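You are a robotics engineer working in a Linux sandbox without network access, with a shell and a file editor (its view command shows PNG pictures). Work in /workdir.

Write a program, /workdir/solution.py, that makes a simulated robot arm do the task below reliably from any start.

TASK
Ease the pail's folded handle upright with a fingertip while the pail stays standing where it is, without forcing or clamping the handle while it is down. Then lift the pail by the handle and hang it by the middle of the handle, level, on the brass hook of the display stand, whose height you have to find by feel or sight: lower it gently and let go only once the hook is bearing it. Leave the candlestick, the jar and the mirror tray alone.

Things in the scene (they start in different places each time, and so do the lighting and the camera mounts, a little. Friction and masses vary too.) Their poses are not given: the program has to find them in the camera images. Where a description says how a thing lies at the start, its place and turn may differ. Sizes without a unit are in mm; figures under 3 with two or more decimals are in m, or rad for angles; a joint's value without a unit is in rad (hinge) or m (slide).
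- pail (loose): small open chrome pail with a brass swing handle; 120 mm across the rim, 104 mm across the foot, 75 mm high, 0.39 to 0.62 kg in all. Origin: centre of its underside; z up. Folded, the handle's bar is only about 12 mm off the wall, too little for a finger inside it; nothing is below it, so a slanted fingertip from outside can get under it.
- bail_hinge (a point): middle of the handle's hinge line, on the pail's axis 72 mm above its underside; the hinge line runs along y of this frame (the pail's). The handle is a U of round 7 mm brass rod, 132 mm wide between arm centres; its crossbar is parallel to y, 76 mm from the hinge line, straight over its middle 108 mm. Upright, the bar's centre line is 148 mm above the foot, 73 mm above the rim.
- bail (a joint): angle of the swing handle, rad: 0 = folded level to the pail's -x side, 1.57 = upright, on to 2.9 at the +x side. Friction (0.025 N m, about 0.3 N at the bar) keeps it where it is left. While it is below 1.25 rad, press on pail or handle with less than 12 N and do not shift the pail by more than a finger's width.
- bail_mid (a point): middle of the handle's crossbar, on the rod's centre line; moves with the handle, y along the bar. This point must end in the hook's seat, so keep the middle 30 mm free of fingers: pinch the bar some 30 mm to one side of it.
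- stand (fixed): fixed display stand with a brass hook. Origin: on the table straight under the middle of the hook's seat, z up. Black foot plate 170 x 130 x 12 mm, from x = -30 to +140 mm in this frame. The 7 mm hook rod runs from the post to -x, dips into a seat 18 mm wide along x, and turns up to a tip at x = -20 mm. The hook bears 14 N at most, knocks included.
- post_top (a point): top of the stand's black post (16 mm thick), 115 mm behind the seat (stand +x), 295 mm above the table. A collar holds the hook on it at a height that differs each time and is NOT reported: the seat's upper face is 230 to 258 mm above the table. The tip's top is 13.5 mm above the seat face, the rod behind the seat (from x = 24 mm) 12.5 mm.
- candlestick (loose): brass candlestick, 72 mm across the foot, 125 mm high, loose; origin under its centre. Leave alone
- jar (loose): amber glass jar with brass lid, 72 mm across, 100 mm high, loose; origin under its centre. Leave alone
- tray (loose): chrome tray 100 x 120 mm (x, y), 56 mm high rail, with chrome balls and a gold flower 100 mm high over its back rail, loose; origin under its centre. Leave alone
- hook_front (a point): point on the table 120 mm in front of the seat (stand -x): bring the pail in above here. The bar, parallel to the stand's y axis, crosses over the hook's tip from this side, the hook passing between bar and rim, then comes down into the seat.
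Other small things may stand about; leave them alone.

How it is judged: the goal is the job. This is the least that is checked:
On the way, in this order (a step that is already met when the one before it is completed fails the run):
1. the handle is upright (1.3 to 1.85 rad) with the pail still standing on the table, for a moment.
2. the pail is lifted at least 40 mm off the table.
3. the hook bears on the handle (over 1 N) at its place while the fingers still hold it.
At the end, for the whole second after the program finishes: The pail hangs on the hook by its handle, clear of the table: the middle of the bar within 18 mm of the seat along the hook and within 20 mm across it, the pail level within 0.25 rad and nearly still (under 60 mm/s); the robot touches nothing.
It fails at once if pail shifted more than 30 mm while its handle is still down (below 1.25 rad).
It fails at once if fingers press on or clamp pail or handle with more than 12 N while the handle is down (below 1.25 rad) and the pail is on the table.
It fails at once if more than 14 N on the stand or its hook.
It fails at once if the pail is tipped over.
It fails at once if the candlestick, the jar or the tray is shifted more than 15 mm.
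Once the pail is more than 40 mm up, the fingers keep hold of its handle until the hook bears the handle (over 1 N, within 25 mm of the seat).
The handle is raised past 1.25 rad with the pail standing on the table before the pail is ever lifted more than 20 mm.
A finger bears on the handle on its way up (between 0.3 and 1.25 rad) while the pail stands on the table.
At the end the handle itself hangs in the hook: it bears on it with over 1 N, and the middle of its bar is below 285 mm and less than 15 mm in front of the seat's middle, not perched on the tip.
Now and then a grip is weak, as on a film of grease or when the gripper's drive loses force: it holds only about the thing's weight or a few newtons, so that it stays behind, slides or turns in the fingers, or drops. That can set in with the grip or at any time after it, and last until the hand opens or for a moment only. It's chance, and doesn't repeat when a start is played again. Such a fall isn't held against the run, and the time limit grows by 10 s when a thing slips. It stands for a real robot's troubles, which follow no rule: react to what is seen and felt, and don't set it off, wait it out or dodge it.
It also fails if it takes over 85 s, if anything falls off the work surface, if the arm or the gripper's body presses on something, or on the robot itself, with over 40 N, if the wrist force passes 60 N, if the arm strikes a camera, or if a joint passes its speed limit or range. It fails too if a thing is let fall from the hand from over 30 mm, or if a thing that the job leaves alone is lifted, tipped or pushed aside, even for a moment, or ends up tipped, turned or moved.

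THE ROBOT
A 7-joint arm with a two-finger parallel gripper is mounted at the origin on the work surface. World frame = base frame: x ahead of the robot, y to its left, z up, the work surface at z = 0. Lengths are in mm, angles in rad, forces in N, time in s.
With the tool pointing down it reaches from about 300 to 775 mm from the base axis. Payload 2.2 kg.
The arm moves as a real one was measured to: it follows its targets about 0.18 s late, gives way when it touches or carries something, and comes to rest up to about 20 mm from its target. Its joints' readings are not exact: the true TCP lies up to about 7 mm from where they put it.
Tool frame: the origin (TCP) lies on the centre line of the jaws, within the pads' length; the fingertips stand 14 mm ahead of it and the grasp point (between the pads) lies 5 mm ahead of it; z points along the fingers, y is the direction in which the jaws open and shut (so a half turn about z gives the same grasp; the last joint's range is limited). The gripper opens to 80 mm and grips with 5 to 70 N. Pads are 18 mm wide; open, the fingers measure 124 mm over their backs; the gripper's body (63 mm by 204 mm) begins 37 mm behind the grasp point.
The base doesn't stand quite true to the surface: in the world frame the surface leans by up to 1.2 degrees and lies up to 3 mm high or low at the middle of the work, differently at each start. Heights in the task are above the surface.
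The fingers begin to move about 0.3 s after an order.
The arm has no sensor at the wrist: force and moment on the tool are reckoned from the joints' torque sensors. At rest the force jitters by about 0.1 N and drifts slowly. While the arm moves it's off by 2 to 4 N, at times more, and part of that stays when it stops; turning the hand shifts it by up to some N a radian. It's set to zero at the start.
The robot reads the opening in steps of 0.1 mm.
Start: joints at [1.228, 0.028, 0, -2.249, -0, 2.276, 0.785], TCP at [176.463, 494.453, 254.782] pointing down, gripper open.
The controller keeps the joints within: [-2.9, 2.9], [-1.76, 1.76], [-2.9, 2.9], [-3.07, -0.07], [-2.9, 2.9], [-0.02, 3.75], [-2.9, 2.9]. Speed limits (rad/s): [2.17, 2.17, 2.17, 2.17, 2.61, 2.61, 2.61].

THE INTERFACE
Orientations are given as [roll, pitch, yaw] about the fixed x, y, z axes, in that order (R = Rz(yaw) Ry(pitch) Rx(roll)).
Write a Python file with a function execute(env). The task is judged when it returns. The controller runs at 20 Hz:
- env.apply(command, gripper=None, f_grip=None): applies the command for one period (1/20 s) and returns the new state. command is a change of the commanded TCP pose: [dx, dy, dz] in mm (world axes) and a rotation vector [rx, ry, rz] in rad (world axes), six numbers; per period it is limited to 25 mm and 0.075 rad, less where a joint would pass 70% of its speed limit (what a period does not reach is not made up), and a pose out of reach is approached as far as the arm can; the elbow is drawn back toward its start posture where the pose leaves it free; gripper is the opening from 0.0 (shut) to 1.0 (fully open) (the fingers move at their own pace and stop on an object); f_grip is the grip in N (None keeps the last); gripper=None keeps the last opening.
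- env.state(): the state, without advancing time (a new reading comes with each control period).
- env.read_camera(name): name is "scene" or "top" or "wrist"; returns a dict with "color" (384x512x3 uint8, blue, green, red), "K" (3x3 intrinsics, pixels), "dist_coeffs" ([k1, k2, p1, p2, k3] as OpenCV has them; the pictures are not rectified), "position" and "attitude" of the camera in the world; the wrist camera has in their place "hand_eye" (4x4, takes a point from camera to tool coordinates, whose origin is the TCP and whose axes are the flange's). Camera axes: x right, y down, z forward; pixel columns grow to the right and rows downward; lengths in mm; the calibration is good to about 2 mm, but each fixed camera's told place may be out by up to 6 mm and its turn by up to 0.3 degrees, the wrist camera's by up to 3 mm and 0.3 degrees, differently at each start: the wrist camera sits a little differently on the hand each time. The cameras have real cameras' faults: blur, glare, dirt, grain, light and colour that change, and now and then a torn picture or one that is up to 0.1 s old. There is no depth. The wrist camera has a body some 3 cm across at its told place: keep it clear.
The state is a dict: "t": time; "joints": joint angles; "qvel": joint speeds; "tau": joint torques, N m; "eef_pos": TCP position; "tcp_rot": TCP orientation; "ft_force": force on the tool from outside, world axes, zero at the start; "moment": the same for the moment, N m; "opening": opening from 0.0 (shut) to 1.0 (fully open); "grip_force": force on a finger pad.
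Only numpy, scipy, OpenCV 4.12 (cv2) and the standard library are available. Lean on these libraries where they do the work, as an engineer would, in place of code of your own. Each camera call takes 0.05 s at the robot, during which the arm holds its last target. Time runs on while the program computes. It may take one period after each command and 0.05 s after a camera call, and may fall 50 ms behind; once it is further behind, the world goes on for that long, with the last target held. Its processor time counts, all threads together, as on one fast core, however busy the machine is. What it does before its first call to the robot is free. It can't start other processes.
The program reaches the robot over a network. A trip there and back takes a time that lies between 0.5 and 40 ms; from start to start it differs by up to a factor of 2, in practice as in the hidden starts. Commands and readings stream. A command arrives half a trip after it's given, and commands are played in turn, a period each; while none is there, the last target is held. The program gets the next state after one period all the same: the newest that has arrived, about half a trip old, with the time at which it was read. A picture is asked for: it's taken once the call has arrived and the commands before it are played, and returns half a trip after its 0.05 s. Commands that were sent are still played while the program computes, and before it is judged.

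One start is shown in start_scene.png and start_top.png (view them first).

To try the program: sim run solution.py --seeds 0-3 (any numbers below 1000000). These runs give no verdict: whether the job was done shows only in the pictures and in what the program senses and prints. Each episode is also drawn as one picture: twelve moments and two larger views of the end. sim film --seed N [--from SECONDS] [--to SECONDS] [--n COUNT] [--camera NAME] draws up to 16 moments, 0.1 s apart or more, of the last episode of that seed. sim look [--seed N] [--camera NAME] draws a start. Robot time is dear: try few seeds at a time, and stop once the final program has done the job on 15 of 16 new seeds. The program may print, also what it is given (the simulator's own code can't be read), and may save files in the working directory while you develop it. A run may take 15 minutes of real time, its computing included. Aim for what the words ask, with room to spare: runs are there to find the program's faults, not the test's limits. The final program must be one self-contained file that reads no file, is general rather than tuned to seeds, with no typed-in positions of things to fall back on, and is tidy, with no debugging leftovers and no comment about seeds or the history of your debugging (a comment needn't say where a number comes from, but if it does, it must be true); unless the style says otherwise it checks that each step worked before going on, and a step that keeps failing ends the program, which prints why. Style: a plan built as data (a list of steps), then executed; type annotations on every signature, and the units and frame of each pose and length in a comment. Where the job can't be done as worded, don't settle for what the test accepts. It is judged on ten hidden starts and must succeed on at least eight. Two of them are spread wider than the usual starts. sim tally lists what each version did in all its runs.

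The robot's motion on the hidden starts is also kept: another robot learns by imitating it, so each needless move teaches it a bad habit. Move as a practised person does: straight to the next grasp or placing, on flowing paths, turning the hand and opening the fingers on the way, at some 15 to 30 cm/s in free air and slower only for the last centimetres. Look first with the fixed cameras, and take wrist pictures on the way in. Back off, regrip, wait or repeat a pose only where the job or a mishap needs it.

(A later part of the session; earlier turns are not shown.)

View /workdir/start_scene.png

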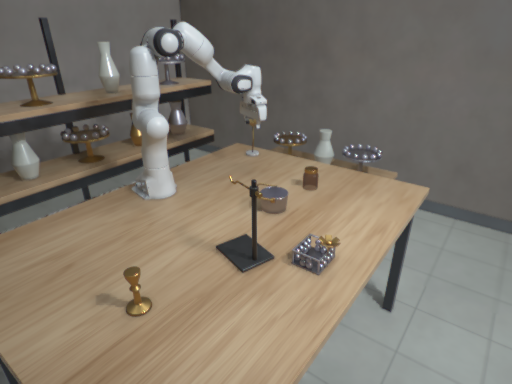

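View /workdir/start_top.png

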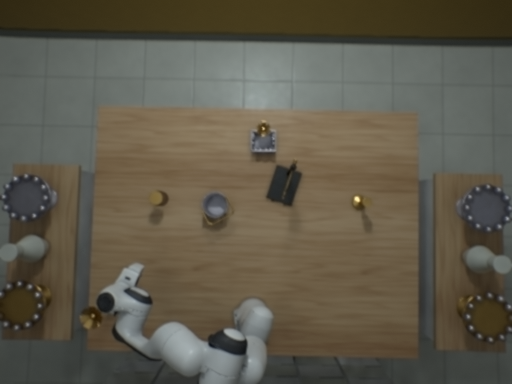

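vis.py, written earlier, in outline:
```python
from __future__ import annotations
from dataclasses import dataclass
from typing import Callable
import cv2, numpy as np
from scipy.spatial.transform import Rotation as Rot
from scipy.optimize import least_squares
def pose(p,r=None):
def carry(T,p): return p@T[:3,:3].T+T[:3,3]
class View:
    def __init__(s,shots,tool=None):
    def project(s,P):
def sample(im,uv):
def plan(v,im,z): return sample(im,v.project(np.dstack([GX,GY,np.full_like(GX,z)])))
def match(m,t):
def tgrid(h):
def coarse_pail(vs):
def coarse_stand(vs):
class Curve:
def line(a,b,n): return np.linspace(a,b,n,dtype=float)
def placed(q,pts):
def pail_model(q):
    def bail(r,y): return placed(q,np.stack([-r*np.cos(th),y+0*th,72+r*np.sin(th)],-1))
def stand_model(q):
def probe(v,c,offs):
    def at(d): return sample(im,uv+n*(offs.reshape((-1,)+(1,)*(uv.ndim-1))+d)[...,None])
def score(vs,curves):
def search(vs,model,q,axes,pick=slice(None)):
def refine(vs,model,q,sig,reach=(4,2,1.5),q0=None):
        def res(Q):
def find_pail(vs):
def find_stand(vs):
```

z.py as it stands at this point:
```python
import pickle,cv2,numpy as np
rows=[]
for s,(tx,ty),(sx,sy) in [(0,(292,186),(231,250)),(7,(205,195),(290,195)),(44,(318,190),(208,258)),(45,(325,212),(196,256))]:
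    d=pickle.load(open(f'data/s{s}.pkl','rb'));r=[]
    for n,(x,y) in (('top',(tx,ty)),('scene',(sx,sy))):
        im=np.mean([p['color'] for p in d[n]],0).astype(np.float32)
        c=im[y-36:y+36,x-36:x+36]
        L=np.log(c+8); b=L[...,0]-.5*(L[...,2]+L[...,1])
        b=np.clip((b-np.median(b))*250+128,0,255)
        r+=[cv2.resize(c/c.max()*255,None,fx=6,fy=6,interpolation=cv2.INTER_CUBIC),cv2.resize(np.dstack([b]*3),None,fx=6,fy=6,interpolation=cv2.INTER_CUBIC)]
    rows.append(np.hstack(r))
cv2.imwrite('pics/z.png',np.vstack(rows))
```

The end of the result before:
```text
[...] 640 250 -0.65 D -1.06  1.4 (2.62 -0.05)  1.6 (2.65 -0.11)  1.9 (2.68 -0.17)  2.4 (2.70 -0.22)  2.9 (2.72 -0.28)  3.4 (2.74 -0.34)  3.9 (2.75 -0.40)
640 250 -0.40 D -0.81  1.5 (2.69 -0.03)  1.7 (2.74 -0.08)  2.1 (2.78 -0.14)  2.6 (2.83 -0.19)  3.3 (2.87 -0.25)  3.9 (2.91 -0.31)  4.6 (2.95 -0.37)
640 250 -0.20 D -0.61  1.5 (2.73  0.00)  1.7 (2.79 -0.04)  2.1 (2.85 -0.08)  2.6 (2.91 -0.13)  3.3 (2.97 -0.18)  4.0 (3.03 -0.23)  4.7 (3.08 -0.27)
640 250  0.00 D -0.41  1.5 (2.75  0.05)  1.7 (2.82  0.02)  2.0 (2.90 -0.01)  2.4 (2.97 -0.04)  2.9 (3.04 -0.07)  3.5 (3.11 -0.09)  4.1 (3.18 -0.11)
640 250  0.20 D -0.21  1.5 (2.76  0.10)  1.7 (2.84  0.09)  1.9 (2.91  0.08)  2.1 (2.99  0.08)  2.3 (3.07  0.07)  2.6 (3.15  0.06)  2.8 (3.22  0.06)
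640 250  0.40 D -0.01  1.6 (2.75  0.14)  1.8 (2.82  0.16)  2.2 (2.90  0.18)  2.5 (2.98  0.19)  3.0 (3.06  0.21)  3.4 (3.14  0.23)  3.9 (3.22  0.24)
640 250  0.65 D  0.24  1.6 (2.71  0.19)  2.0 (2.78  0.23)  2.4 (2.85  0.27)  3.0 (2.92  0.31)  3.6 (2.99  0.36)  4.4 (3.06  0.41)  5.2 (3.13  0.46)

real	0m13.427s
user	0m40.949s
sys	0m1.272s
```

```bash
cd /workdir; cat > z.py <<'E'
from vis import *
import pickle
rows=[]
for s in range(12):
    d=pickle.load(open(f'data/s{s}.pkl','rb'));v=View(d['wrist'],np.eye(4))
    cs=[]
    for g in(-1,1):
        cs+=[Curve(line([9,40*g,-4],[9,40*g,14],8),'x'),Curve(line([9,40*g,14],[9,50*g,14],5),'x'),Curve(line([-9,40*g,14],[9,40*g,14],8),'x')]
    v.color=v.color*(200/np.median(v.color[...,2]))
    im=draw(v,cs,3);rows.append(np.hstack([im[270*3:,110*3:210*3],im[270*3:,412*3:]]))
cv2.imwrite('pics/z.png',np.vstack([np.hstack(rows[i:i+3]) for i in range(0,12,3)]))
E
python3 z.py
```

View /workdir/pics/z.png

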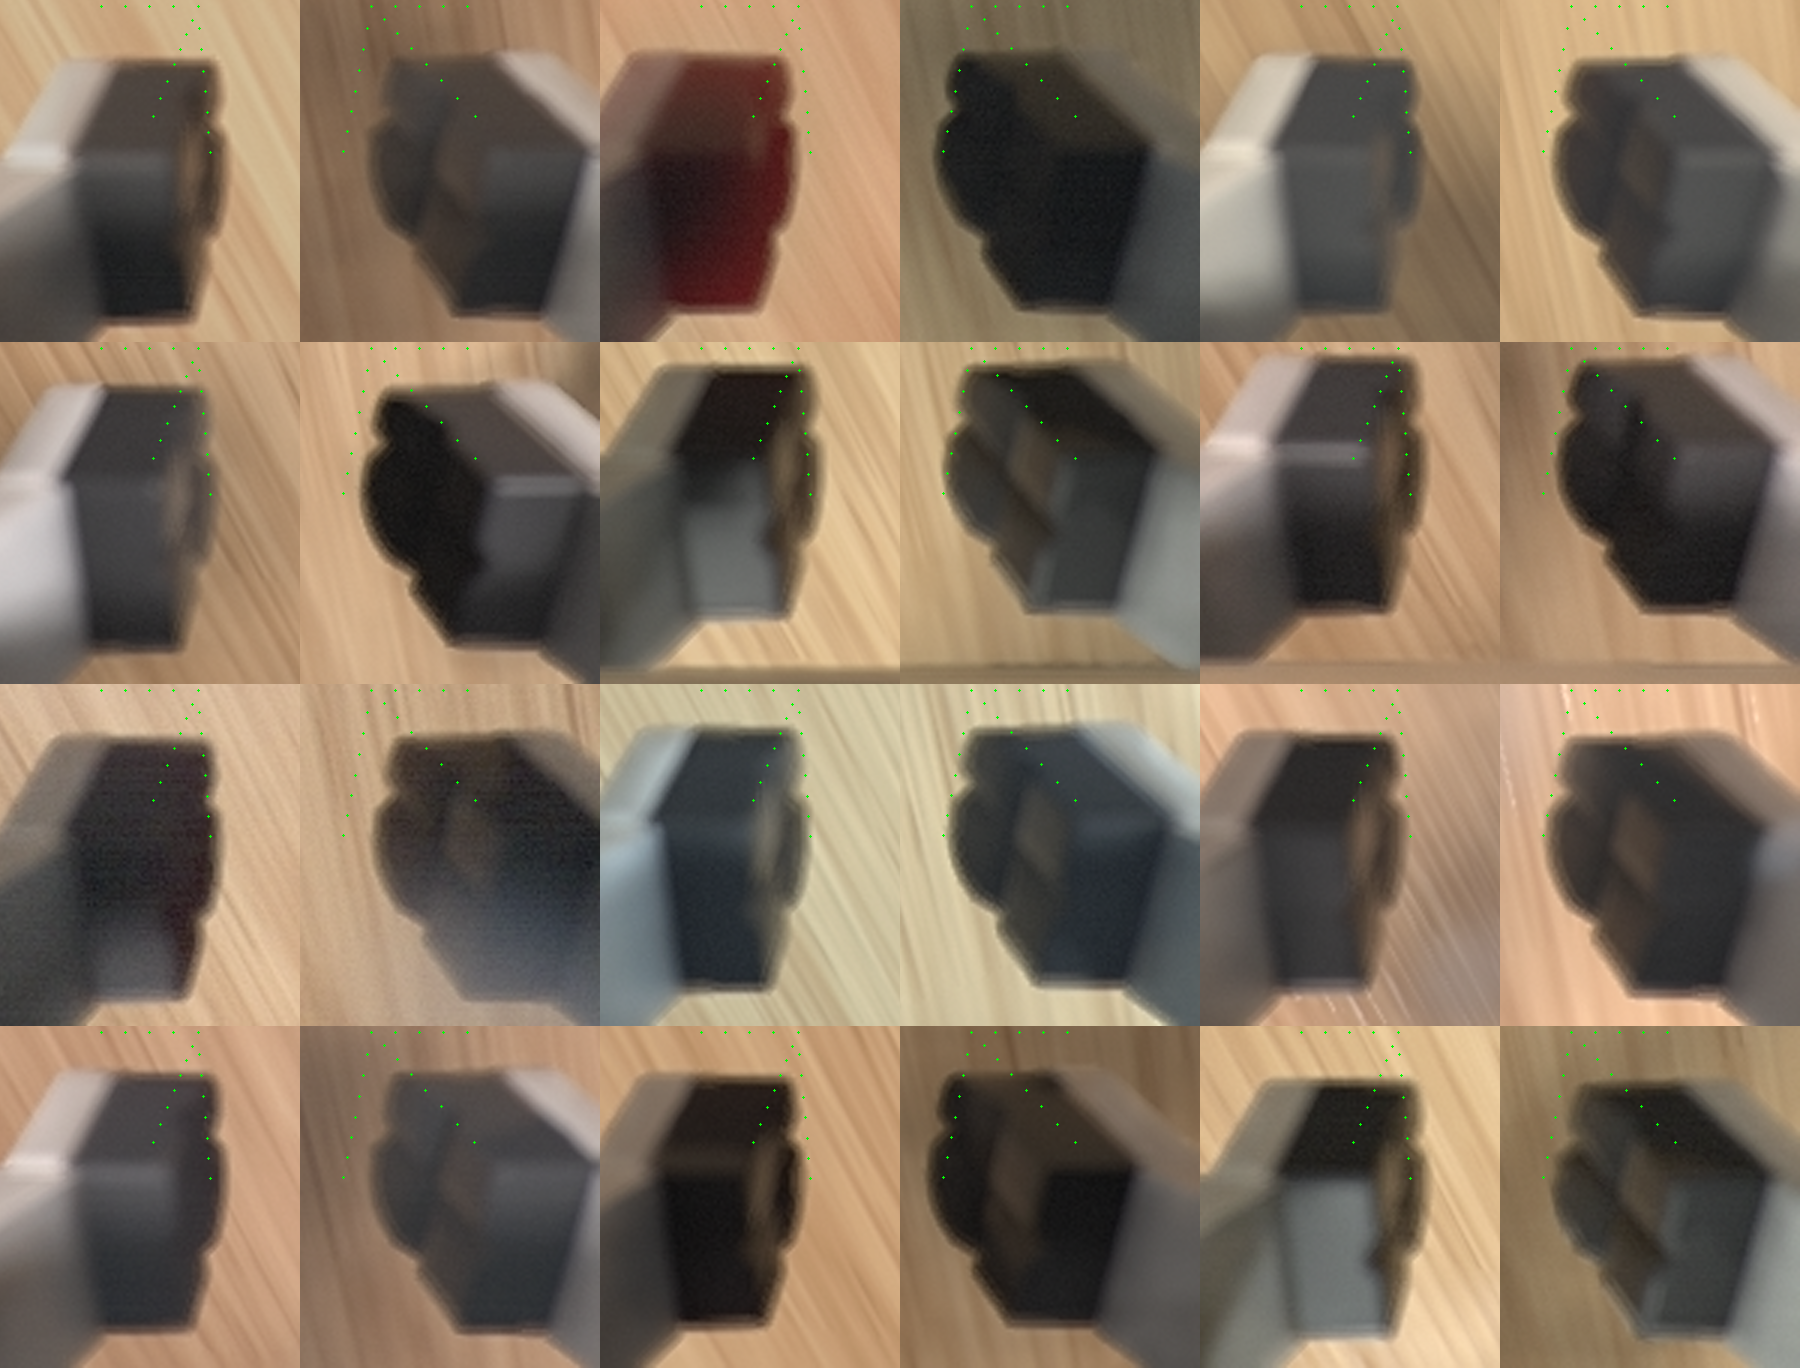

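```bash
cd /workdir; cat > z.py <<'E'
from vis import *
import pickle
rows=[]
for s in (0,1,20):
    d=pickle.load(open(f'data/e{s}.pkl','rb'));r=[]
    for i in (2,3,5,7):
        v=View([d['pics'][i][0]],np.eye(4));r.append(np.clip((v.blue-np.median(v.blue))*250+128,0,255).astype(np.uint8))
    rows.append(np.hstack(r))
cv2.imwrite('pics/z.png',np.vstack(rows))
E
python3 z.py
```

View /workdir/pics/z.png

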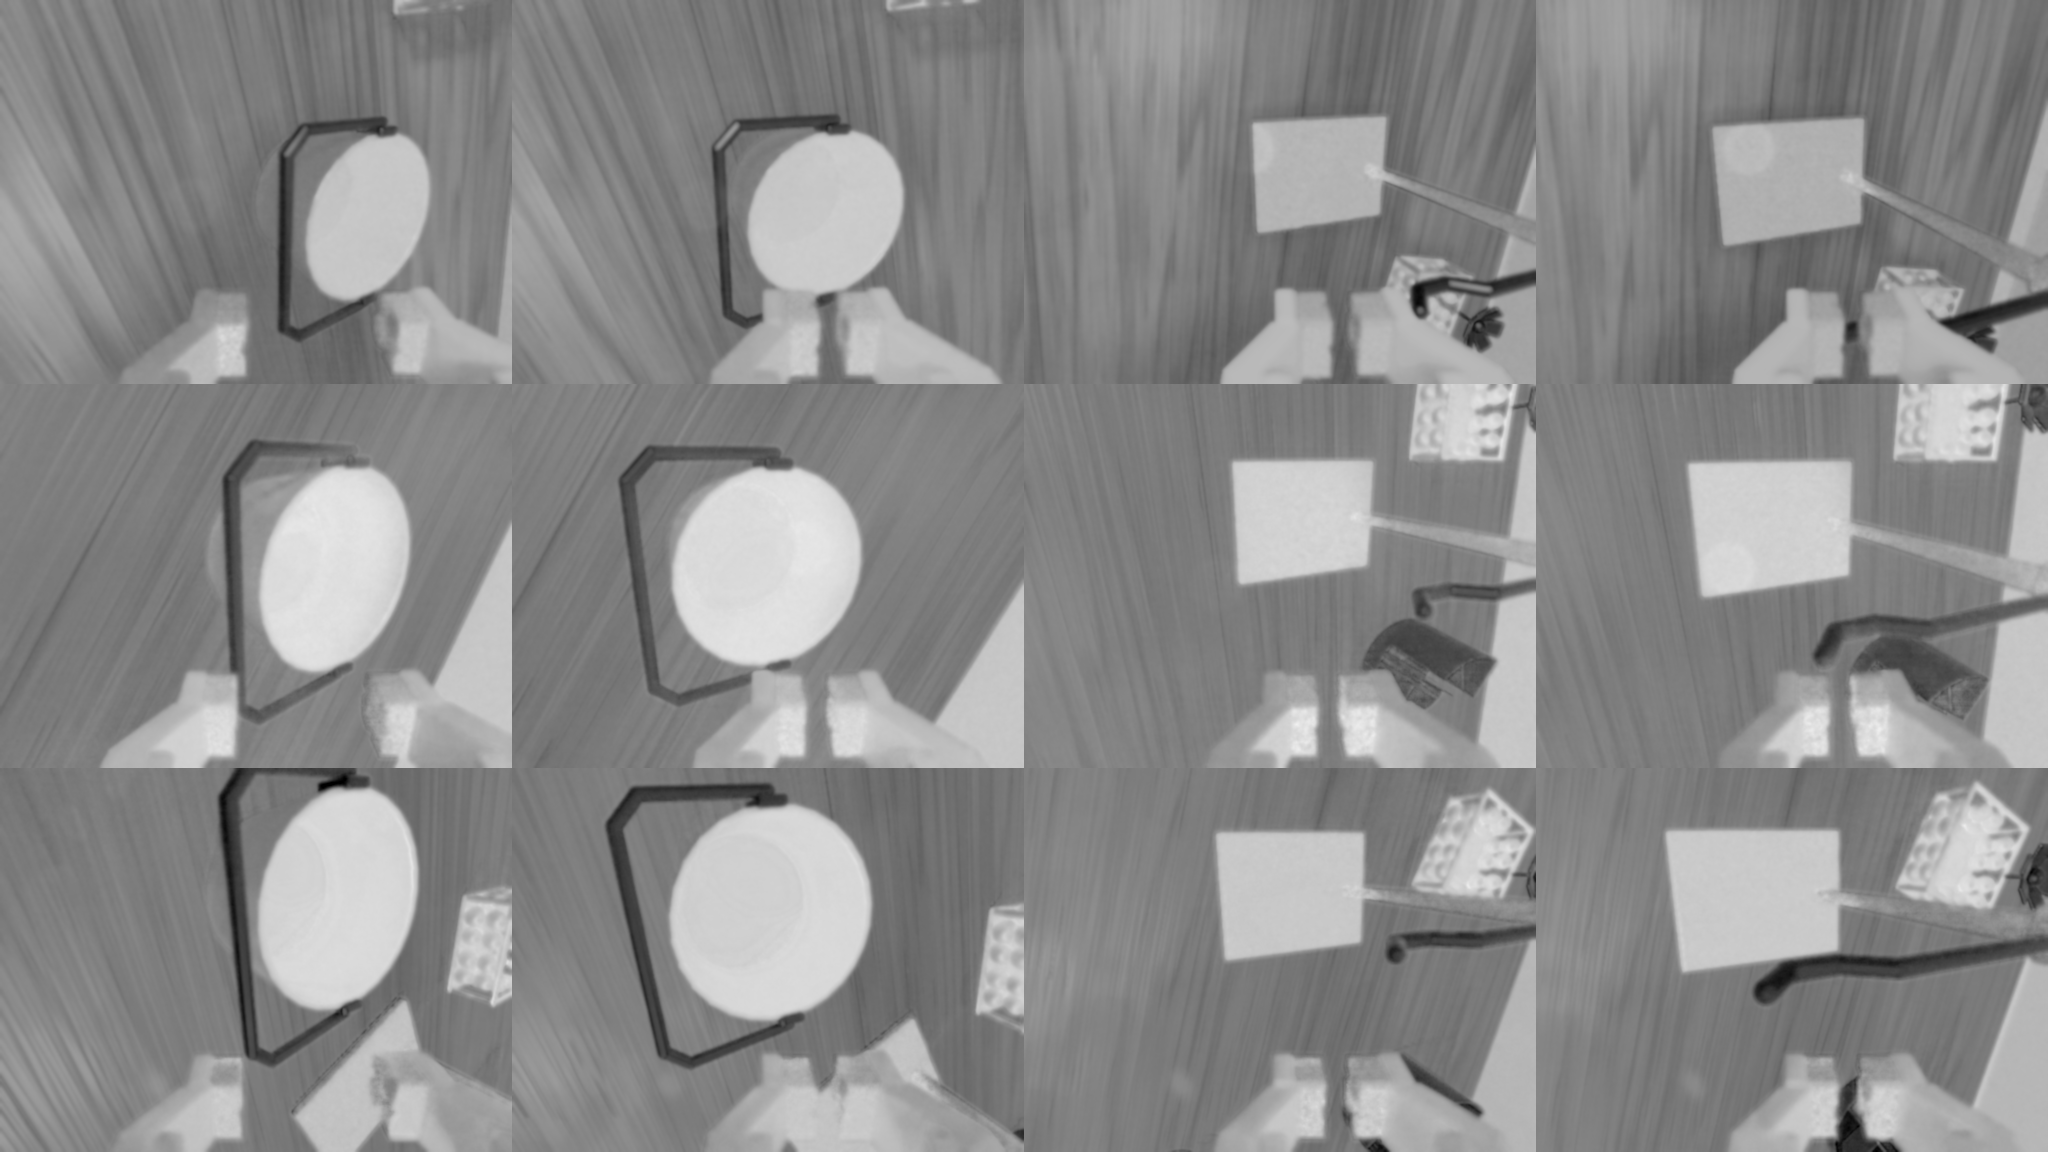

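```bash
cd /workdir; cat > part1.py <<'E'
"""Ease a pail's folded handle upright, pinch it and hang the pail on the stand's hook.

Units are mm, rad, N and s. Frames:
  world  the robot's base: x ahead, y left, z up.
  pail   origin in the middle of the underside, y along the handle's bar, z up.
  stand  origin on the table under the hook's seat, x toward the post, z up.
  tool   origin at the TCP, z along the fingers, y across the jaws.

The hand keeps its jaws across the bar for the whole job. It dips in slanted and open, the outer
fingertip eases the bar up, and the jaws close on the bar once it is upright.
"""
from __future__ import annotations

import copy
from collections import Counter, deque
from dataclasses import dataclass, field
from typing import Any, Callable, Iterator, Sequence

import cv2
import numpy as np
from scipy.spatial.transform import Rotation

cv2.setNumThreads(1)

Array = np.ndarray

# A "fit" is a thing's state, seven numbers: its origin (mm, world), its yaw and its lean about
# world x and y (rad), and its inner freedom: the handle's angle (rad) or the seat's height (mm).
X, Y, Z, YAW, LEAN_X, LEAN_Y, INNER = range(7)

# The pail, mm in the pail frame.
RIM_RADIUS, RIM_HEIGHT = 60.0, 75.0
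HINGE_HEIGHT, HANDLE_REACH, HANDLE_HALF_WIDTH = 72.0, 76.0, 66.0
ROD_RADIUS = 3.5
UPRIGHT = np.pi / 2  # rad, handle angle

# The stand, mm in the stand frame.
PLATE_X, PLATE_HALF_WIDTH, PLATE_HEIGHT = (-30.0, 140.0), 65.0, 12.0
POST_X, POST_RADIUS = 115.0, 8.0
SEAT_HEIGHTS = (230.0, 258.0)
# Corners of the hook's centre line, mm from the middle of the seat's face, along the stand's axes.
HOOK_LINE = np.array([[-20, 0, 10], [-9, 0, -3.5], [9, 0, -3.5], [24, 0, 9], [100, 0, 9]])


class StepFailed(Exception):
    """A step's check did not pass; the message says why."""


# ------------------------------------------------------------------------------------ geometry

def transform(position: Array, rotation: Rotation) -> Array:
    """4x4 transform from a position (mm) and a rotation."""
    matrix = np.eye(4)
    matrix[:3, :3], matrix[:3, 3] = rotation.as_matrix(), position
    return matrix


def placed(fit: Array, points: Array) -> Array:
    """Points (n x 3, mm, a thing's frame) in the world, for one fit or a stack of fits."""
    turn = Rotation.from_euler("zxy", fit[..., YAW:INNER]).as_matrix()
    return points @ np.swapaxes(turn, -1, -2) + fit[..., None, :3]


def level_point(fit: Array, point: Sequence[float]) -> Array:
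    """A point (mm, a thing's frame) in the world, with the thing's lean left out."""
    return fit[:3] + Rotation.from_euler("z", fit[YAW]).apply(point)


def level_local(fit: Array, point: Array) -> Array:
    """A world point (mm) in a thing's frame, with the thing's lean left out."""
    return Rotation.from_euler("z", -fit[YAW]).apply(point - fit[:3])


def handle_points(angle: Array | float, reach: Array | float, along: Array | float) -> Array:
    """Handle points (mm, pail frame), `reach` mm from the hinge line and `along` mm along it."""
    parts = -reach * np.cos(angle), along, HINGE_HEIGHT + reach * np.sin(angle)
    return np.stack(np.broadcast_arrays(*parts), axis=-1)


def bar_middle(pail: Array) -> Array:
    """Middle of the handle's bar, mm, world."""
    return placed(pail, handle_points(pail[INNER], HANDLE_REACH, 0.0)[None])[0]


def seat_middle(stand: Array) -> Array:
    """Middle of the seat's upper face, mm, world."""
    return placed(stand, np.array([[0.0, 0.0, stand[INNER]]]))[0]


# -------------------------------------------------------------------------------------- vision

class View:
    """Pictures from one camera pose, as maps of log colour ratios, which shadows hardly change."""

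    def __init__(self, shots: Sequence[dict[str, Any]], tool: Array | None = None) -> None:
        """`tool` is the tool's pose (4x4, mm, world), needed for the wrist camera only."""
        shot = shots[0]
        self.matrix, self.distortion = np.array(shot["K"]), shot["dist_coeffs"]
        if tool is None:  # self.pose: camera to world, mm
            self.pose = transform(shot["position"], Rotation.from_euler("xyz", shot["attitude"]))
        else:
            self.pose = tool @ shot["hand_eye"]
        self.blur = 1.6 if tool is None else 3.0  # px, half the width of an edge
        colour = np.mean([s["color"] for s in shots], axis=0, dtype=np.float32)
        blue, green, red = cv2.split(cv2.log(cv2.GaussianBlur(colour, (0, 0), self.blur / 2) + 8))
        warm = (green + red) / 2
        self.maps = {"chrome": blue - warm, "brass": warm - blue, "black": blue - 1.5 * warm}

    def depth(self, points: Array) -> Array:
        """Distance (mm) of world points along the optical axis."""
        return np.maximum((points - self.pose[:3, 3]) @ self.pose[:3, 2], 1.0)

    def project(self, points: Array) -> Array:
        """Pixels of world points (mm); unlike cv2.projectPoints it computes no Jacobian."""
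        ray = (points - self.pose[:3, 3]) @ self.pose[:3, :2] / self.depth(points)[..., None]
        k1, k2, p1, p2, k3 = self.distortion
        r2 = np.minimum((ray ** 2).sum(-1, keepdims=True), 1.2)
        scale = 1 + r2 * (k1 + r2 * (k2 + r2 * k3)) + 2 * (ray @ [p2, p1])[..., None]
        return (ray * scale + r2 * [p2, p1]) * np.diag(self.matrix)[:2] + self.matrix[:2, 2]

    def sample(self, material: str, pixels: Array) -> Array:
        """A material's map at the given pixels."""
        grid = pixels.reshape(-1, pixels.shape[-2], 2).astype(np.float32)
        values = cv2.remap(self.maps[material], grid, None, cv2.INTER_LINEAR,
                           borderMode=cv2.BORDER_REPLICATE)
        return values.reshape(pixels.shape[:-1])

    def sees(self, pixels: Array) -> Array:
        """Which pixels lie within the picture."""
        size = np.array(self.maps["brass"].shape[::-1])
        return ((pixels > 4) & (pixels < size - 5)).all(-1)


@dataclass
class Curve:
    """An outline (radius 0, counter-clockwise seen from above) or a rod's centre line."""
    points: Array  # mm, world
    material: str
    radius: float = 0.0  # mm


Model = Callable[[Array], list[Curve]]
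CONTRAST = {"chrome": 0.2, "brass": 0.12, "black": 0.3}  # step in a map that counts as clear


def rim_model(pail: Array) -> list[Curve]:
    """The outline of the pail's mouth."""
    around = np.linspace(0, 2 * np.pi, 48, endpoint=False)
    rim = np.c_[RIM_RADIUS * np.cos(around), RIM_RADIUS * np.sin(around), np.full(48, RIM_HEIGHT)]
    return [Curve(placed(pail, rim), "chrome")]


def handle_model(pail: Array) -> list[Curve]:
    """The handle's bar and its two arms."""
    arm = np.linspace(22, 60, 8)
    rods = [(HANDLE_REACH, np.linspace(-50, 50, 24)),
            (arm, HANDLE_HALF_WIDTH), (arm, -HANDLE_HALF_WIDTH)]
    return [Curve(placed(pail, handle_points(pail[..., INNER, None], *rod)), "brass", ROD_RADIUS)
            for rod in rods]


def pail_model(pail: Array) -> list[Curve]:
    """Rim and handle."""
    return rim_model(pail) + handle_model(pail)


def base_model(stand: Array) -> list[Curve]:
    """The edges of the stand's foot plate, and its post."""
    (front, back), side, z = PLATE_X, PLATE_HALF_WIDTH, PLATE_HEIGHT - 3
    corners = np.array([[front, -side, z], [back, -side, z], [back, side, z], [front, side, z]])
    edges = [Curve(placed(stand, np.linspace(a, b, 10)[1:-1]), "black")
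             for a, b in zip(corners, np.roll(corners, -1, axis=0))]
    post = np.linspace([POST_X, 0, 50], [POST_X, 0, 215], 24)
    return edges + [Curve(placed(stand, post), "black", POST_RADIUS)]


def hook_model(stand: Array) -> list[Curve]:
    """The hook's straight pieces."""
    height = stand[..., INNER, None, None] * [0, 0, 1]
    return [Curve(placed(stand, np.linspace(a, b, count + 2)[1:-1] + height), "brass", ROD_RADIUS)
            for a, b, count in zip(HOOK_LINE, HOOK_LINE[1:], (7, 6, 6, 14))]


def stand_model(stand: Array) -> list[Curve]:
    """Plate, post and hook."""
    return base_model(stand) + hook_model(stand)


def probe(view: View, curve: Curve, shifts: Array) -> tuple[Array, Array, Array]:
    """A curve's pixels, their normals, and its contrast at each shift (px) along the normals."""
    pixels = view.project(curve.points)
    normals = np.gradient(pixels, axis=-2)[..., ::-1] * [-1, 1]
    normals /= np.linalg.norm(normals, axis=-1, keepdims=True) + 1e-9
    shifts = shifts.reshape((-1,) + (1,) * (pixels.ndim - 1))

    def at(offset: Array | float) -> Array:
        return view.sample(curve.material, pixels + normals * (shifts + offset)[..., None])

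    if curve.radius:
        half = curve.radius * view.matrix[0, 0] / view.depth(curve.points)
        inner, outer = np.maximum(half - view.blur, 0), half + view.blur
        left, right = at(inner) - at(outer), at(-inner) - at(-outer)
        contrast = np.minimum((left + right) / 2, 2 * np.minimum(left, right))
    else:
        contrast = at(-view.blur) - at(view.blur)
    return pixels, normals, contrast / CONTRAST[curve.material] * view.sees(pixels)


def support(views: Sequence[View], curves: list[Curve]) -> Array:
    """Roughly the share of the curves' points that the pictures bear out."""
    contrast = [probe(view, curve, np.zeros(1))[2][0] for view in views for curve in curves]
    return np.tanh(np.maximum(np.concatenate(contrast, axis=-1), -0.2)).mean(-1)


def search(views: Sequence[View], model: Model, fit: Array, changes: dict[int, Array]) -> Array:
    """The best supported fit on a grid of changes to some of its numbers."""
    grid = np.stack(np.meshgrid(*changes.values()), axis=-1).reshape(-1, len(changes))
    fits = np.tile(fit, (len(grid), 1))
    fits[:, list(changes)] += grid
    return fits[support(views, model(fits)).argmax()]


def match(view: View, curve: Curve, reach: float) -> Array:
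    """For each point of a curve: the best pixel within `reach` px, and its weighted normal."""
    shifts = np.linspace(-reach, reach, 21)
    pixels, normals, contrast = probe(view, curve, shifts)
    peak, where = contrast.max(0), contrast.argmax(0)
    crest = np.maximum(contrast - 0.8 * peak, 0) + 1e-9
    found = pixels + normals * (shifts @ crest / crest.sum(0))[:, None]
    weight = np.clip(peak - 0.2, 0, 1) * (where > 0) * (where < len(shifts) - 1)
    return np.c_[found, normals * weight[:, None]]


def refine(views: Sequence[View], model: Model, fit: Array, spread: Sequence[float],
           reaches: Sequence[float]) -> Array:
    """Pull a model onto the pictures by reweighted least squares, in narrowing reaches (px).

    `spread` is how far each number of the given fit is expected to be out.
    """
    prior, sigma = fit, np.array(spread)
    for reach in reaches:
        curves = model(fit)
        matches = [np.vstack([match(view, curve, reach) for curve in curves]) for view in views]
        for _ in range(3):
            nudged = np.vstack([fit, fit + np.diag(sigma) / 1e3])
            points = np.concatenate([curve.points for curve in model(nudged)], axis=-2)
            misses = np.hstack([((view.project(points) - m[:, :2]) * m[:, 2:]).sum(-1)
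                                for view, m in zip(views, matches)])
            slopes = (misses[1:] - misses[0]) * 1e3
            trusted = slopes / (1 + (misses[0] / (0.25 * reach + 0.3)) ** 2)
            fit = fit - sigma * np.linalg.solve(trusted @ slopes.T + np.eye(7),
                                                trusted @ misses[0] + (fit - prior) / sigma)
    return fit


CELL = 5.0  # mm, grid of the plan maps
# The arm's field of work, mm, world.
PLAN_X, PLAN_Y = np.meshgrid(np.arange(150, 950, CELL), np.arange(-600, 600, CELL), indexing="ij")
# Template coordinates, mm from a template's middle along world x and y.
PATCH_X, PATCH_Y = np.meshgrid(*[np.arange(-115, 116, CELL)] * 2, indexing="ij")


def plan_map(view: View, material: str, height: float) -> Array:
    """A material's map laid out on the level plane `height` mm above the table."""
    return view.sample(material, view.project(np.dstack([PLAN_X, PLAN_Y, 0 * PLAN_X + height])))


def likeness(maps: Sequence[Array], inside: Array) -> Array:
    """Mean correlation of plan maps with a shape, given as mm inside its outline."""
    half = len(inside) // 2
    template = np.clip(inside / 8 + 0.5, 0, 1).astype(np.float32)
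    scores = [cv2.matchTemplate(m, template, cv2.TM_CCOEFF_NORMED) for m in maps]
    return np.pad(np.mean(scores, axis=0), half)


def disc(radius: float, cells: int) -> Array:
    """Mm inside a circle's outline, on a patch that reaches `cells` cells from its middle."""
    trim = len(PATCH_X) // 2 - cells
    return (radius - np.hypot(PATCH_X, PATCH_Y))[trim:-trim, trim:-trim]


def peaks(scores: Array, count: int) -> Iterator[tuple[float, Array, tuple[int, ...]]]:
    """The highest separate peaks of a plan map: score, place (mm, world x and y) and cell."""
    scores = scores.copy()
    for _ in range(count):
        cell = np.unravel_index(scores.argmax(), scores.shape)
        yield scores[cell], np.array([PLAN_X[cell], PLAN_Y[cell]]), cell
        scores[np.hypot(PLAN_X - PLAN_X[cell], PLAN_Y - PLAN_Y[cell]) < 70] = -1


def reconcile(views: Sequence[View], model: Model, fit: Array,
              turn: float) -> tuple[list[View], Array]:
    """Fit each fixed camera alone, then shift the views to agree on the mean fit."""
    fits = [refine([v], model, fit, (10, 10, 0.1, turn, 1e-3, 1e-3, 1e-3), (5, 2.5)) for v in views]
    mean, shifted = np.mean(fits, axis=0), [copy.copy(view) for view in views]
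    for view, own in zip(shifted, fits):
        view.matrix = view.matrix.copy()
        view.matrix[:2, 2] += view.project(own[:3]) - view.project(mean[:3])
    return shifted, mean


def facing_away(pail: Array) -> Array:
    """The same pail, described so that its x axis points away from the robot."""
    pail = pail.copy()
    half_turns = np.round((pail[YAW] - np.arctan2(pail[Y], pail[X]) / 2) / np.pi)
    pail[YAW] -= np.pi * half_turns
    if half_turns % 2:
        pail[INNER] = np.pi - pail[INNER]
    return pail


def find_pail(views: Sequence[View]) -> Array:
    """The pail's fit from the fixed cameras, good to about 15 mm."""
    maps = [plan_map(view, "chrome", RIM_HEIGHT) for view in views]
    score, place, _ = next(peaks(likeness(maps, disc(RIM_RADIUS, 16)), 1))
    if score < 0.58:
        raise StepFailed("the fixed cameras show no standing pail")
    views, fit = reconcile(views, rim_model, np.r_[place, np.zeros(5)], 1e-3)
    fit = search(views, handle_model, fit,
                 {YAW: np.arange(-np.pi, np.pi, 0.09), INNER: np.arange(0, 1.6, 0.1)})
    return facing_away(refine(views, pail_model, fit, (3, 3, 1, 0.2, 1e-3, 1e-3, 0.2), (2.5, 1.5)))


def find_stand(views: Sequence[View]) -> Array:
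    """The stand's fit from the fixed cameras, good to about 15 mm."""
    maps = [plan_map(view, "black", PLATE_HEIGHT) for view in views]
    yaws, half_length = np.arange(-6, 6) * np.pi / 12, np.ptp(PLATE_X) / 2
    scores = np.array([likeness(maps, np.minimum(
        half_length - abs(PATCH_X * np.cos(yaw) + PATCH_Y * np.sin(yaw)),
        PLATE_HALF_WIDTH - abs(PATCH_Y * np.cos(yaw) - PATCH_X * np.sin(yaw)))) for yaw in yaws])
    found = []
    for _, place, cell in peaks(scores.max(0), 3):
        yaw = yaws[scores[:, cell[0], cell[1]].argmax()]  # the hook points toward the robot
        origin = place - np.mean(PLATE_X) * np.array([np.cos(yaw), np.sin(yaw)])
        guess = np.r_[origin, 0, yaw, 0, 0, np.mean(SEAT_HEIGHTS)]
        shifted, fit = reconcile(views, base_model, guess, 0.2)
        fit = search(shifted, hook_model, fit,
                     {INNER: np.arange(-16, 17, 2.0), LEAN_X: np.linspace(-0.02, 0.02, 5)})
        found.append((float(support(shifted, stand_model(fit))), shifted, fit))
    score, shifted, fit = max(found, key=lambda entry: entry[0])
    if score < 0.3:
        raise StepFailed("the fixed cameras show no stand")
    return refine(shifted, stand_model, fit, (3, 3, 1, 0.1, 0.005, 0.005, 5), (2.5, 1.5))


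def find_neighbours(top: View) -> Array:
    """Places (n x 2, mm, world) of the brass and amber things, seen from above."""
    brass = plan_map(top, "brass", 70.0)
    brass = np.maximum(brass, np.median(brass) - 0.03)
    found = peaks(likeness([brass], disc(36, 12)) * (cv2.blur(brass, (9, 9)) > np.median(brass) + 0.08), 6)
    return np.array([place for score, place, _ in found if score > 0.55]).reshape(-1, 2)


def sight_pail(view: View, pail: Array) -> Array:
    """A standing pail's fit from a wrist picture, given a rough one."""
    pail = refine([view], rim_model, pail, (12, 12, 8, 1e-3, 1e-3, 1e-3, 1e-3), (40, 15, 5))
    pail = search([view], handle_model, pail,
                  {YAW: np.arange(-0.2, 0.21, 0.025), INNER: np.arange(-0.4, 0.41, 0.04)})
    return refine([view], pail_model, pail, (4, 4, 4, 0.1, 0.012, 0.012, 0.1), (8, 4, 3))


def sight_stand(view: View, stand: Array) -> Array:
    """The stand's fit from a wrist picture, given a rough one."""
    stand = search([view], hook_model, stand,
                   {X: np.arange(-18, 19, 3.0), Y: np.arange(-22, 23, 1.5)})
    return refine([view], stand_model, stand, (6, 6, 6, 0.04, 0.01, 0.01, 4), (20, 10, 5, 3))
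E
cat > tv.py <<'E'
from part1 import *
import pickle,time,sys
np.set_printoptions(precision=2,suppress=True,linewidth=200,floatmode='fixed')
def draw(v,col,curves,k=1):
    im=cv2.resize(col,None,fx=k,fy=k,interpolation=cv2.INTER_CUBIC)
    for c in curves:
        for u in v.project(c.points): cv2.circle(im,tuple(int(np.clip(x,-99,9999)) for x in (u+.5)*k),1,(0,255,0) if c.material!='brass' else (255,0,255),-1)
    return im
def tool(s): return transform(s['eef_pos'],Rotation.from_euler('xyz',s['tcp_rot']))
if __name__=='__main__':
  for s in range(48):
    d=pickle.load(open(f'data/s{s}.pkl','rb'));t0=time.process_time()
    vs=[View(d[n]) for n in('top','scene')]
    p=find_pail(vs);st=find_stand(vs);nb=find_neighbours(vs[0]);t=time.process_time()-t0
    loc=np.array([level_local(p,np.r_[n,0])[:2] for n in nb]);
    print(s,p[[0,1,3,6]],st[[0,1,3,6]],'%.2f'%t,len(nb),nb.astype(int).tolist(),loc[np.hypot(*loc.T)<220].astype(int).tolist())
  rows=[]
  for s in (0,1,20):
    d=pickle.load(open(f'data/e{s}.pkl','rb'));vs=[View(d[n]) for n in('top','scene')];p=find_pail(vs);st=find_stand(vs);print(p,st,seat_middle(st));r=[]
    for i in (1,2,3,5,6,7):
        t0=time.process_time();sh,S=d['pics'][i];v=View([sh],tool(S))
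        if i<4:q=sight_pail(v,p);c=pail_model(q);x=bar_middle(q)
        else:q=sight_stand(v,st);c=stand_model(q);x=seat_middle(q)
        print(i,q[:4],q[4:6]*57,'%.2f'%q[6],x,'%.2f %.3f'%(support([v],c),time.process_time()-t0))
        if i in(2,5,7):r.append(draw(v,sh['color'],c,1.25))
    rows.append(np.hstack(r))
  cv2.imwrite('pics/z.png',np.vstack(rows))
E
OMP_NUM_THREADS=1 python3 tv.py
```

View /workdir/pics/z.png

```text
0 [ 635.71 -187.18   -0.26    0.08] [579.13 158.84   0.15 259.07] 0.17 3 [[495, -445], [880, -25], [645, 490]] []
1 [639.60 251.06   0.58   0.11] [ 584.52 -111.50   -0.04  246.01] 0.16 3 [[455, 490], [555, -400], [885, 0]] []
2 [ 660.46 -145.55   -0.27    0.16] [596.93 163.45  -0.29 253.20] 0.16 5 [[615, -425], [855, -10], [570, 415], [625, -235], [565, -540]] [[-10, -95]]
3 [438.43 241.58   0.22   0.22] [ 525.96 -243.68   -0.21  241.50] 0.16 3 [[570, -460], [480, 425], [885, -15]] [[81, 169]]
4 [647.14 -96.61  -0.14   0.27] [547.82 139.47  -0.22 251.24] 0.16 3 [[570, 485], [865, 35], [595, -410]] []
5 [635.05 284.41  -0.39   0.12] [ 542.89 -233.18   -0.28  255.82] 0.14 3 [[615, -425], [580, 475], [885, 5]] [[-124, 154]]
6 [ 569.69 -204.71   -0.20    0.08] [554.68 287.40  -0.12 237.75] 0.16 3 [[490, 410], [830, 30], [645, -410]] [[114, -186]]
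7 [589.31 246.78  -0.65   0.08] [ 530.42 -300.53    0.19  251.61] 0.16 5 [[555, -465], [855, 30], [505, 445], [510, 195], [670, -435]] [[-187, 106], [-31, -89]]
8 [ 549.12 -146.61    0.27    0.08] [579.77  94.13  -0.09 240.67] 0.12 3 [[475, -390], [585, 385], [870, 35]] []
9 [615.51 343.14   0.10   0.23] [ 582.57 -200.99    0.23  261.58] 0.13 3 [[625, -430], [855, 25], [565, 460]] [[-38, 121]]
10 [ 646.49 -271.20   -0.25    0.28] [548.81  97.93   0.18 244.51] 0.16 3 [[625, 425], [575, -405], [885, 45]] [[-36, -147]]
11 [ 638.36 -230.71   -0.60    0.06] [540.67 182.30  -0.23 246.83] 0.16 3 [[580, 420], [850, -40], [500, -455]] []
12 [672.71 242.60  -0.46   0.17] [ 522.05 -253.22   -0.24  259.57] 0.17 2 [[615, 410], [550, -395]] [[-125, 124]]
13 [560.12 137.00  -0.29   0.22] [ 626.99 -130.63   -0.31  258.07] 0.11 3 [[570, -405], [885, 5], [620, 395]] []
14 [466.40 324.49   0.72   0.22] [ 565.76 -156.44    0.13  248.12] 0.13 3 [[555, -475], [580, 465], [885, 0]] [[178, 31]]
15 [ 533.90 -223.37   -0.68    0.27] [528.33 224.17  -0.09 244.48] 0.16 4 [[645, 430], [850, 0], [585, -465], [815, -310]] []
16 [489.41 230.18  -0.04   0.03] [ 566.79 -175.95    0.21  247.72] 0.16 4 [[595, 395], [885, -10], [600, -385], [710, 300]] [[98, 168]]
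17 [ 537.13 -270.19   -0.00    0.16] [516.96 320.27   0.08 253.58] 0.16 3 [[595, -405], [865, -20], [475, 435]] [[58, -134]]
18 [531.13 138.31  -0.34   0.13] [ 537.60 -161.55    0.04  255.05] 0.16 4 [[470, 400], [585, -435], [870, 25], [815, -315]] []
19 [669.89 203.34  -0.44   0.05] [562.58 -90.46   0.04 251.79] 0.16 5 [[605, 440], [570, -405], [885, 5], [820, -315], [675, -440]] []
20 [490.76 139.84  -0.18   0.11] [ 515.82 -119.27    0.30  248.36] 0.16 3 [[500, -455], [560, 405], [845, -10]] []
21 [ 584.67 -271.17   -0.34    0.24] [518.31 310.80  -0.24 245.13] 0.16 3 [[520, -425], [600, 430], [840, 15]] [[-9, -166]]
22 [597.78 221.44  -0.19   0.07] [ 574.09 -163.94    0.20  234.27] 0.16 4 [[560, 455], [520, -480], [875, 35], [530, 165]] [[-55, -68]]
23 [ 592.51 -137.66   -0.30    0.18] [591.89 172.72  -0.18 246.15] 0.16 4 [[560, 400], [870, 30], [565, -450], [820, -330]] []
24 [480.31 205.74   0.11   0.11] [ 494.84 -288.77   -0.25  253.29] 0.17 3 [[505, -440], [560, 470], [835, 50]] []
25 [ 446.32 -299.92   -0.36    0.08] [554.90  89.18   0.15 250.80] 0.16 3 [[605, -430], [540, 440], [860, 0]] [[194, -66]]
26 [ 521.52 -239.09    0.06    0.28] [500.75 242.05  -0.21 250.37] 0.16 4 [[510, 445], [845, -30], [575, -425], [800, -325]] [[41, -188]]
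27 [504.55 318.21  -0.24   0.19] [ 586.65 -266.69   -0.18  233.27] 0.16 3 [[580, -460], [870, -25], [605, 430]] [[70, 132]]
28 [699.69 -61.07  -0.47   0.11] [490.02 316.20   0.28 240.64] 0.16 3 [[485, -430], [635, 470], [885, 25]] [[126, 160]]
29 [ 516.86 -190.62   -0.11    0.12] [585.91  99.32  -0.07 250.23] 0.15 3 [[475, 455], [575, -430], [885, -25]] []
30 [ 531.58 -220.52   -0.08    0.15] [539.29 190.57  -0.22 233.47] 0.13 4 [[555, -405], [525, 450], [855, -35], [815, -320]] [[38, -181]]
31 [639.69 227.59   0.21   0.11] [ 602.34 -214.26   -0.20  253.46] 0.11 3 [[545, 460], [480, -395], [865, -10]] []
32 [506.10 208.23  -0.26   0.26] [ 533.12 -248.60    0.10  236.32] 0.11 3 [[575, -405], [550, 420], [885, 35]] [[-11, 215]]
33 [531.19 276.21   0.06   0.08] [ 589.05 -155.51    0.01  260.88] 0.11 4 [[540, -440], [575, 435], [885, 5], [680, -540]] [[52, 155]]
34 [ 561.78 -298.40    0.05    0.12] [553.09 252.89   0.25 249.37] 0.11 4 [[495, -435], [595, 435], [830, 5], [495, -230]] [[-74, -132], [-62, 71]]
35 [630.90 157.07   0.10   0.04] [ 536.65 -312.26    0.25  246.02] 0.14 4 [[500, -485], [575, 455], [850, 15], [555, 95]] [[-81, -54]]
36 [ 532.60 -300.51   -0.48    0.20] [623.30  98.47   0.22 233.54] 0.14 2 [[640, -425], [495, 395]] [[152, -61]]
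37 [640.82 205.11  -0.15   0.21] [ 546.77 -237.96   -0.27  243.91] 0.14 2 [[480, -470], [520, 470]] []
38 [ 622.57 -267.20   -1.02    0.31] [569.00  70.97  -0.01 248.83] 0.11 3 [[610, -415], [585, 415], [565, -190]] [[119, -88], [-95, -8]]
39 [538.99 158.30  -0.58   0.08] [ 589.78 -129.72   -0.15  237.96] 0.11 3 [[585, 465], [500, -415], [870, 40]] []
40 [569.87 248.35  -0.47   0.16] [ 540.86 -165.38   -0.09  249.44] 0.12 3 [[835, 0], [465, -475], [555, 395]] [[-80, 123]]
41 [ 567.18 -223.14    0.05    0.19] [568.43 253.71   0.07 254.33] 0.16 3 [[590, 455], [565, -395], [860, 30]] [[-11, -171]]
42 [ 597.13 -296.28   -0.18    0.12] [465.04 293.98   0.17 254.26] 0.16 3 [[540, 460], [585, -410], [855, -10]] [[8, -114]]
43 [ 541.86 -232.34    0.02    0.30] [571.99 209.56  -0.16 252.87] 0.17 3 [[545, 420], [870, 0], [510, -445]] [[-36, -211]]
44 [ 619.08 -283.99    0.17    0.25] [490.93 345.46  -0.09 235.28] 0.16 3 [[560, 495], [615, -395], [885, -25]] [[-22, -108]]
45 [ 510.47 -299.14    0.37    0.05] [550.76 121.25   0.03 254.33] 0.16 3 [[555, -430], [560, 415], [875, 0]] [[-6, -138]]
46 [ 611.59 -303.37    0.06    0.26] [612.59  84.59   0.16 233.23] 0.16 2 [[560, 425], [460, -405]] [[-157, -91]]
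47 [ 591.47 -147.89   -0.11    0.03] [570.12 175.48   0.22 246.57] 0.16 3 [[610, -450], [550, 490], [845, 35]] []
[ 635.76 -187.07    0.04   -0.26    0.00    0.00    0.08] [579.17 159.21   0.23   0.15   0.01   0.00 258.64] [579.64 156.83 258.86]
1 [ 643.35 -193.61    5.38   -0.24] [-0.32 -0.17] 0.06 [ 569.34 -175.44   81.24] 0.88 0.027
2 [ 643.80 -193.64    5.65   -0.24] [-0.28 -0.12] 0.05 [ 569.91 -175.33   81.53] 0.86 0.025
3 [ 642.22 -195.76    5.07   -0.24] [-0.22 -0.30] 0.05 [ 568.04 -177.70   80.66] 0.80 0.027
5 [584.92 149.57  10.50   0.15] [-0.12 -0.45] 249.86 [582.93 150.11 260.36] 0.84 0.029
6 [586.05 148.82   8.75   0.14] [-0.11 -0.43] 251.06 [584.14 149.33 259.79] 0.69 0.029
7 [585.55 149.71  11.86   0.14] [0.33 1.09] 247.28 [590.30 148.29 259.09] 0.67 0.030
[639.61 251.00  -0.24   0.58  -0.00  -0.00   0.11] [ 584.71 -111.47    0.05   -0.04   -0.01    0.00  246.12] [ 585.07 -109.27  246.16]
1 [645.30 247.61   2.34   0.61] [-0.81  0.08] 0.09 [583.30 205.47  81.83] 0.86 0.023
2 [645.69 248.19   2.71   0.61] [-0.76 -0.04] 0.09 [583.49 205.98  81.81] 0.81 0.024
3 [644.84 246.38   2.27   0.61] [-0.74  0.01] 0.10 [582.86 204.08  82.21] 0.86 0.023
5 [ 584.79 -120.64    3.52   -0.05] [-1.18  0.32] 246.31 [ 586.15 -115.55  249.76] 0.77 0.033
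6 [ 585.09 -121.17    4.31   -0.05] [-1.06  0.71] 244.66 [ 588.13 -116.63  248.90] 0.89 0.035
7 [ 585.23 -120.92    4.14   -0.05] [-1.04  0.74] 244.62 [ 588.40 -116.44  248.69] 0.82 0.038
[490.86 139.78  -0.11  -0.19  -0.00  -0.00   0.11] [ 515.91 -119.31   -0.41    0.30   -0.02   -0.00  248.41] [ 515.24 -114.98  247.96]
1 [490.36 144.53   2.72  -0.12] [-0.74 -0.85] 0.17 [414.70 154.64  86.03] 0.92 0.025
2 [491.08 144.18   1.73  -0.11] [-0.69 -1.14] 0.17 [414.93 153.74  84.65] 0.84 0.024
3 [490.33 144.47   2.51  -0.12] [-0.38 -0.58] 0.16 [415.03 154.13  85.92] 0.92 0.026
5 [ 515.58 -120.56    6.48    0.30] [-1.65 -0.81] 245.43 [ 512.09 -113.47  251.79] 0.75 0.029
6 [ 517.37 -120.05    5.65    0.30] [-1.46 -0.80] 244.04 [ 513.96 -113.79  249.59] 0.83 0.031
7 [ 517.44 -119.97    5.55    0.30] [-1.56 -0.76] 245.05 [ 514.19 -113.28  250.49] 0.85 0.031
```

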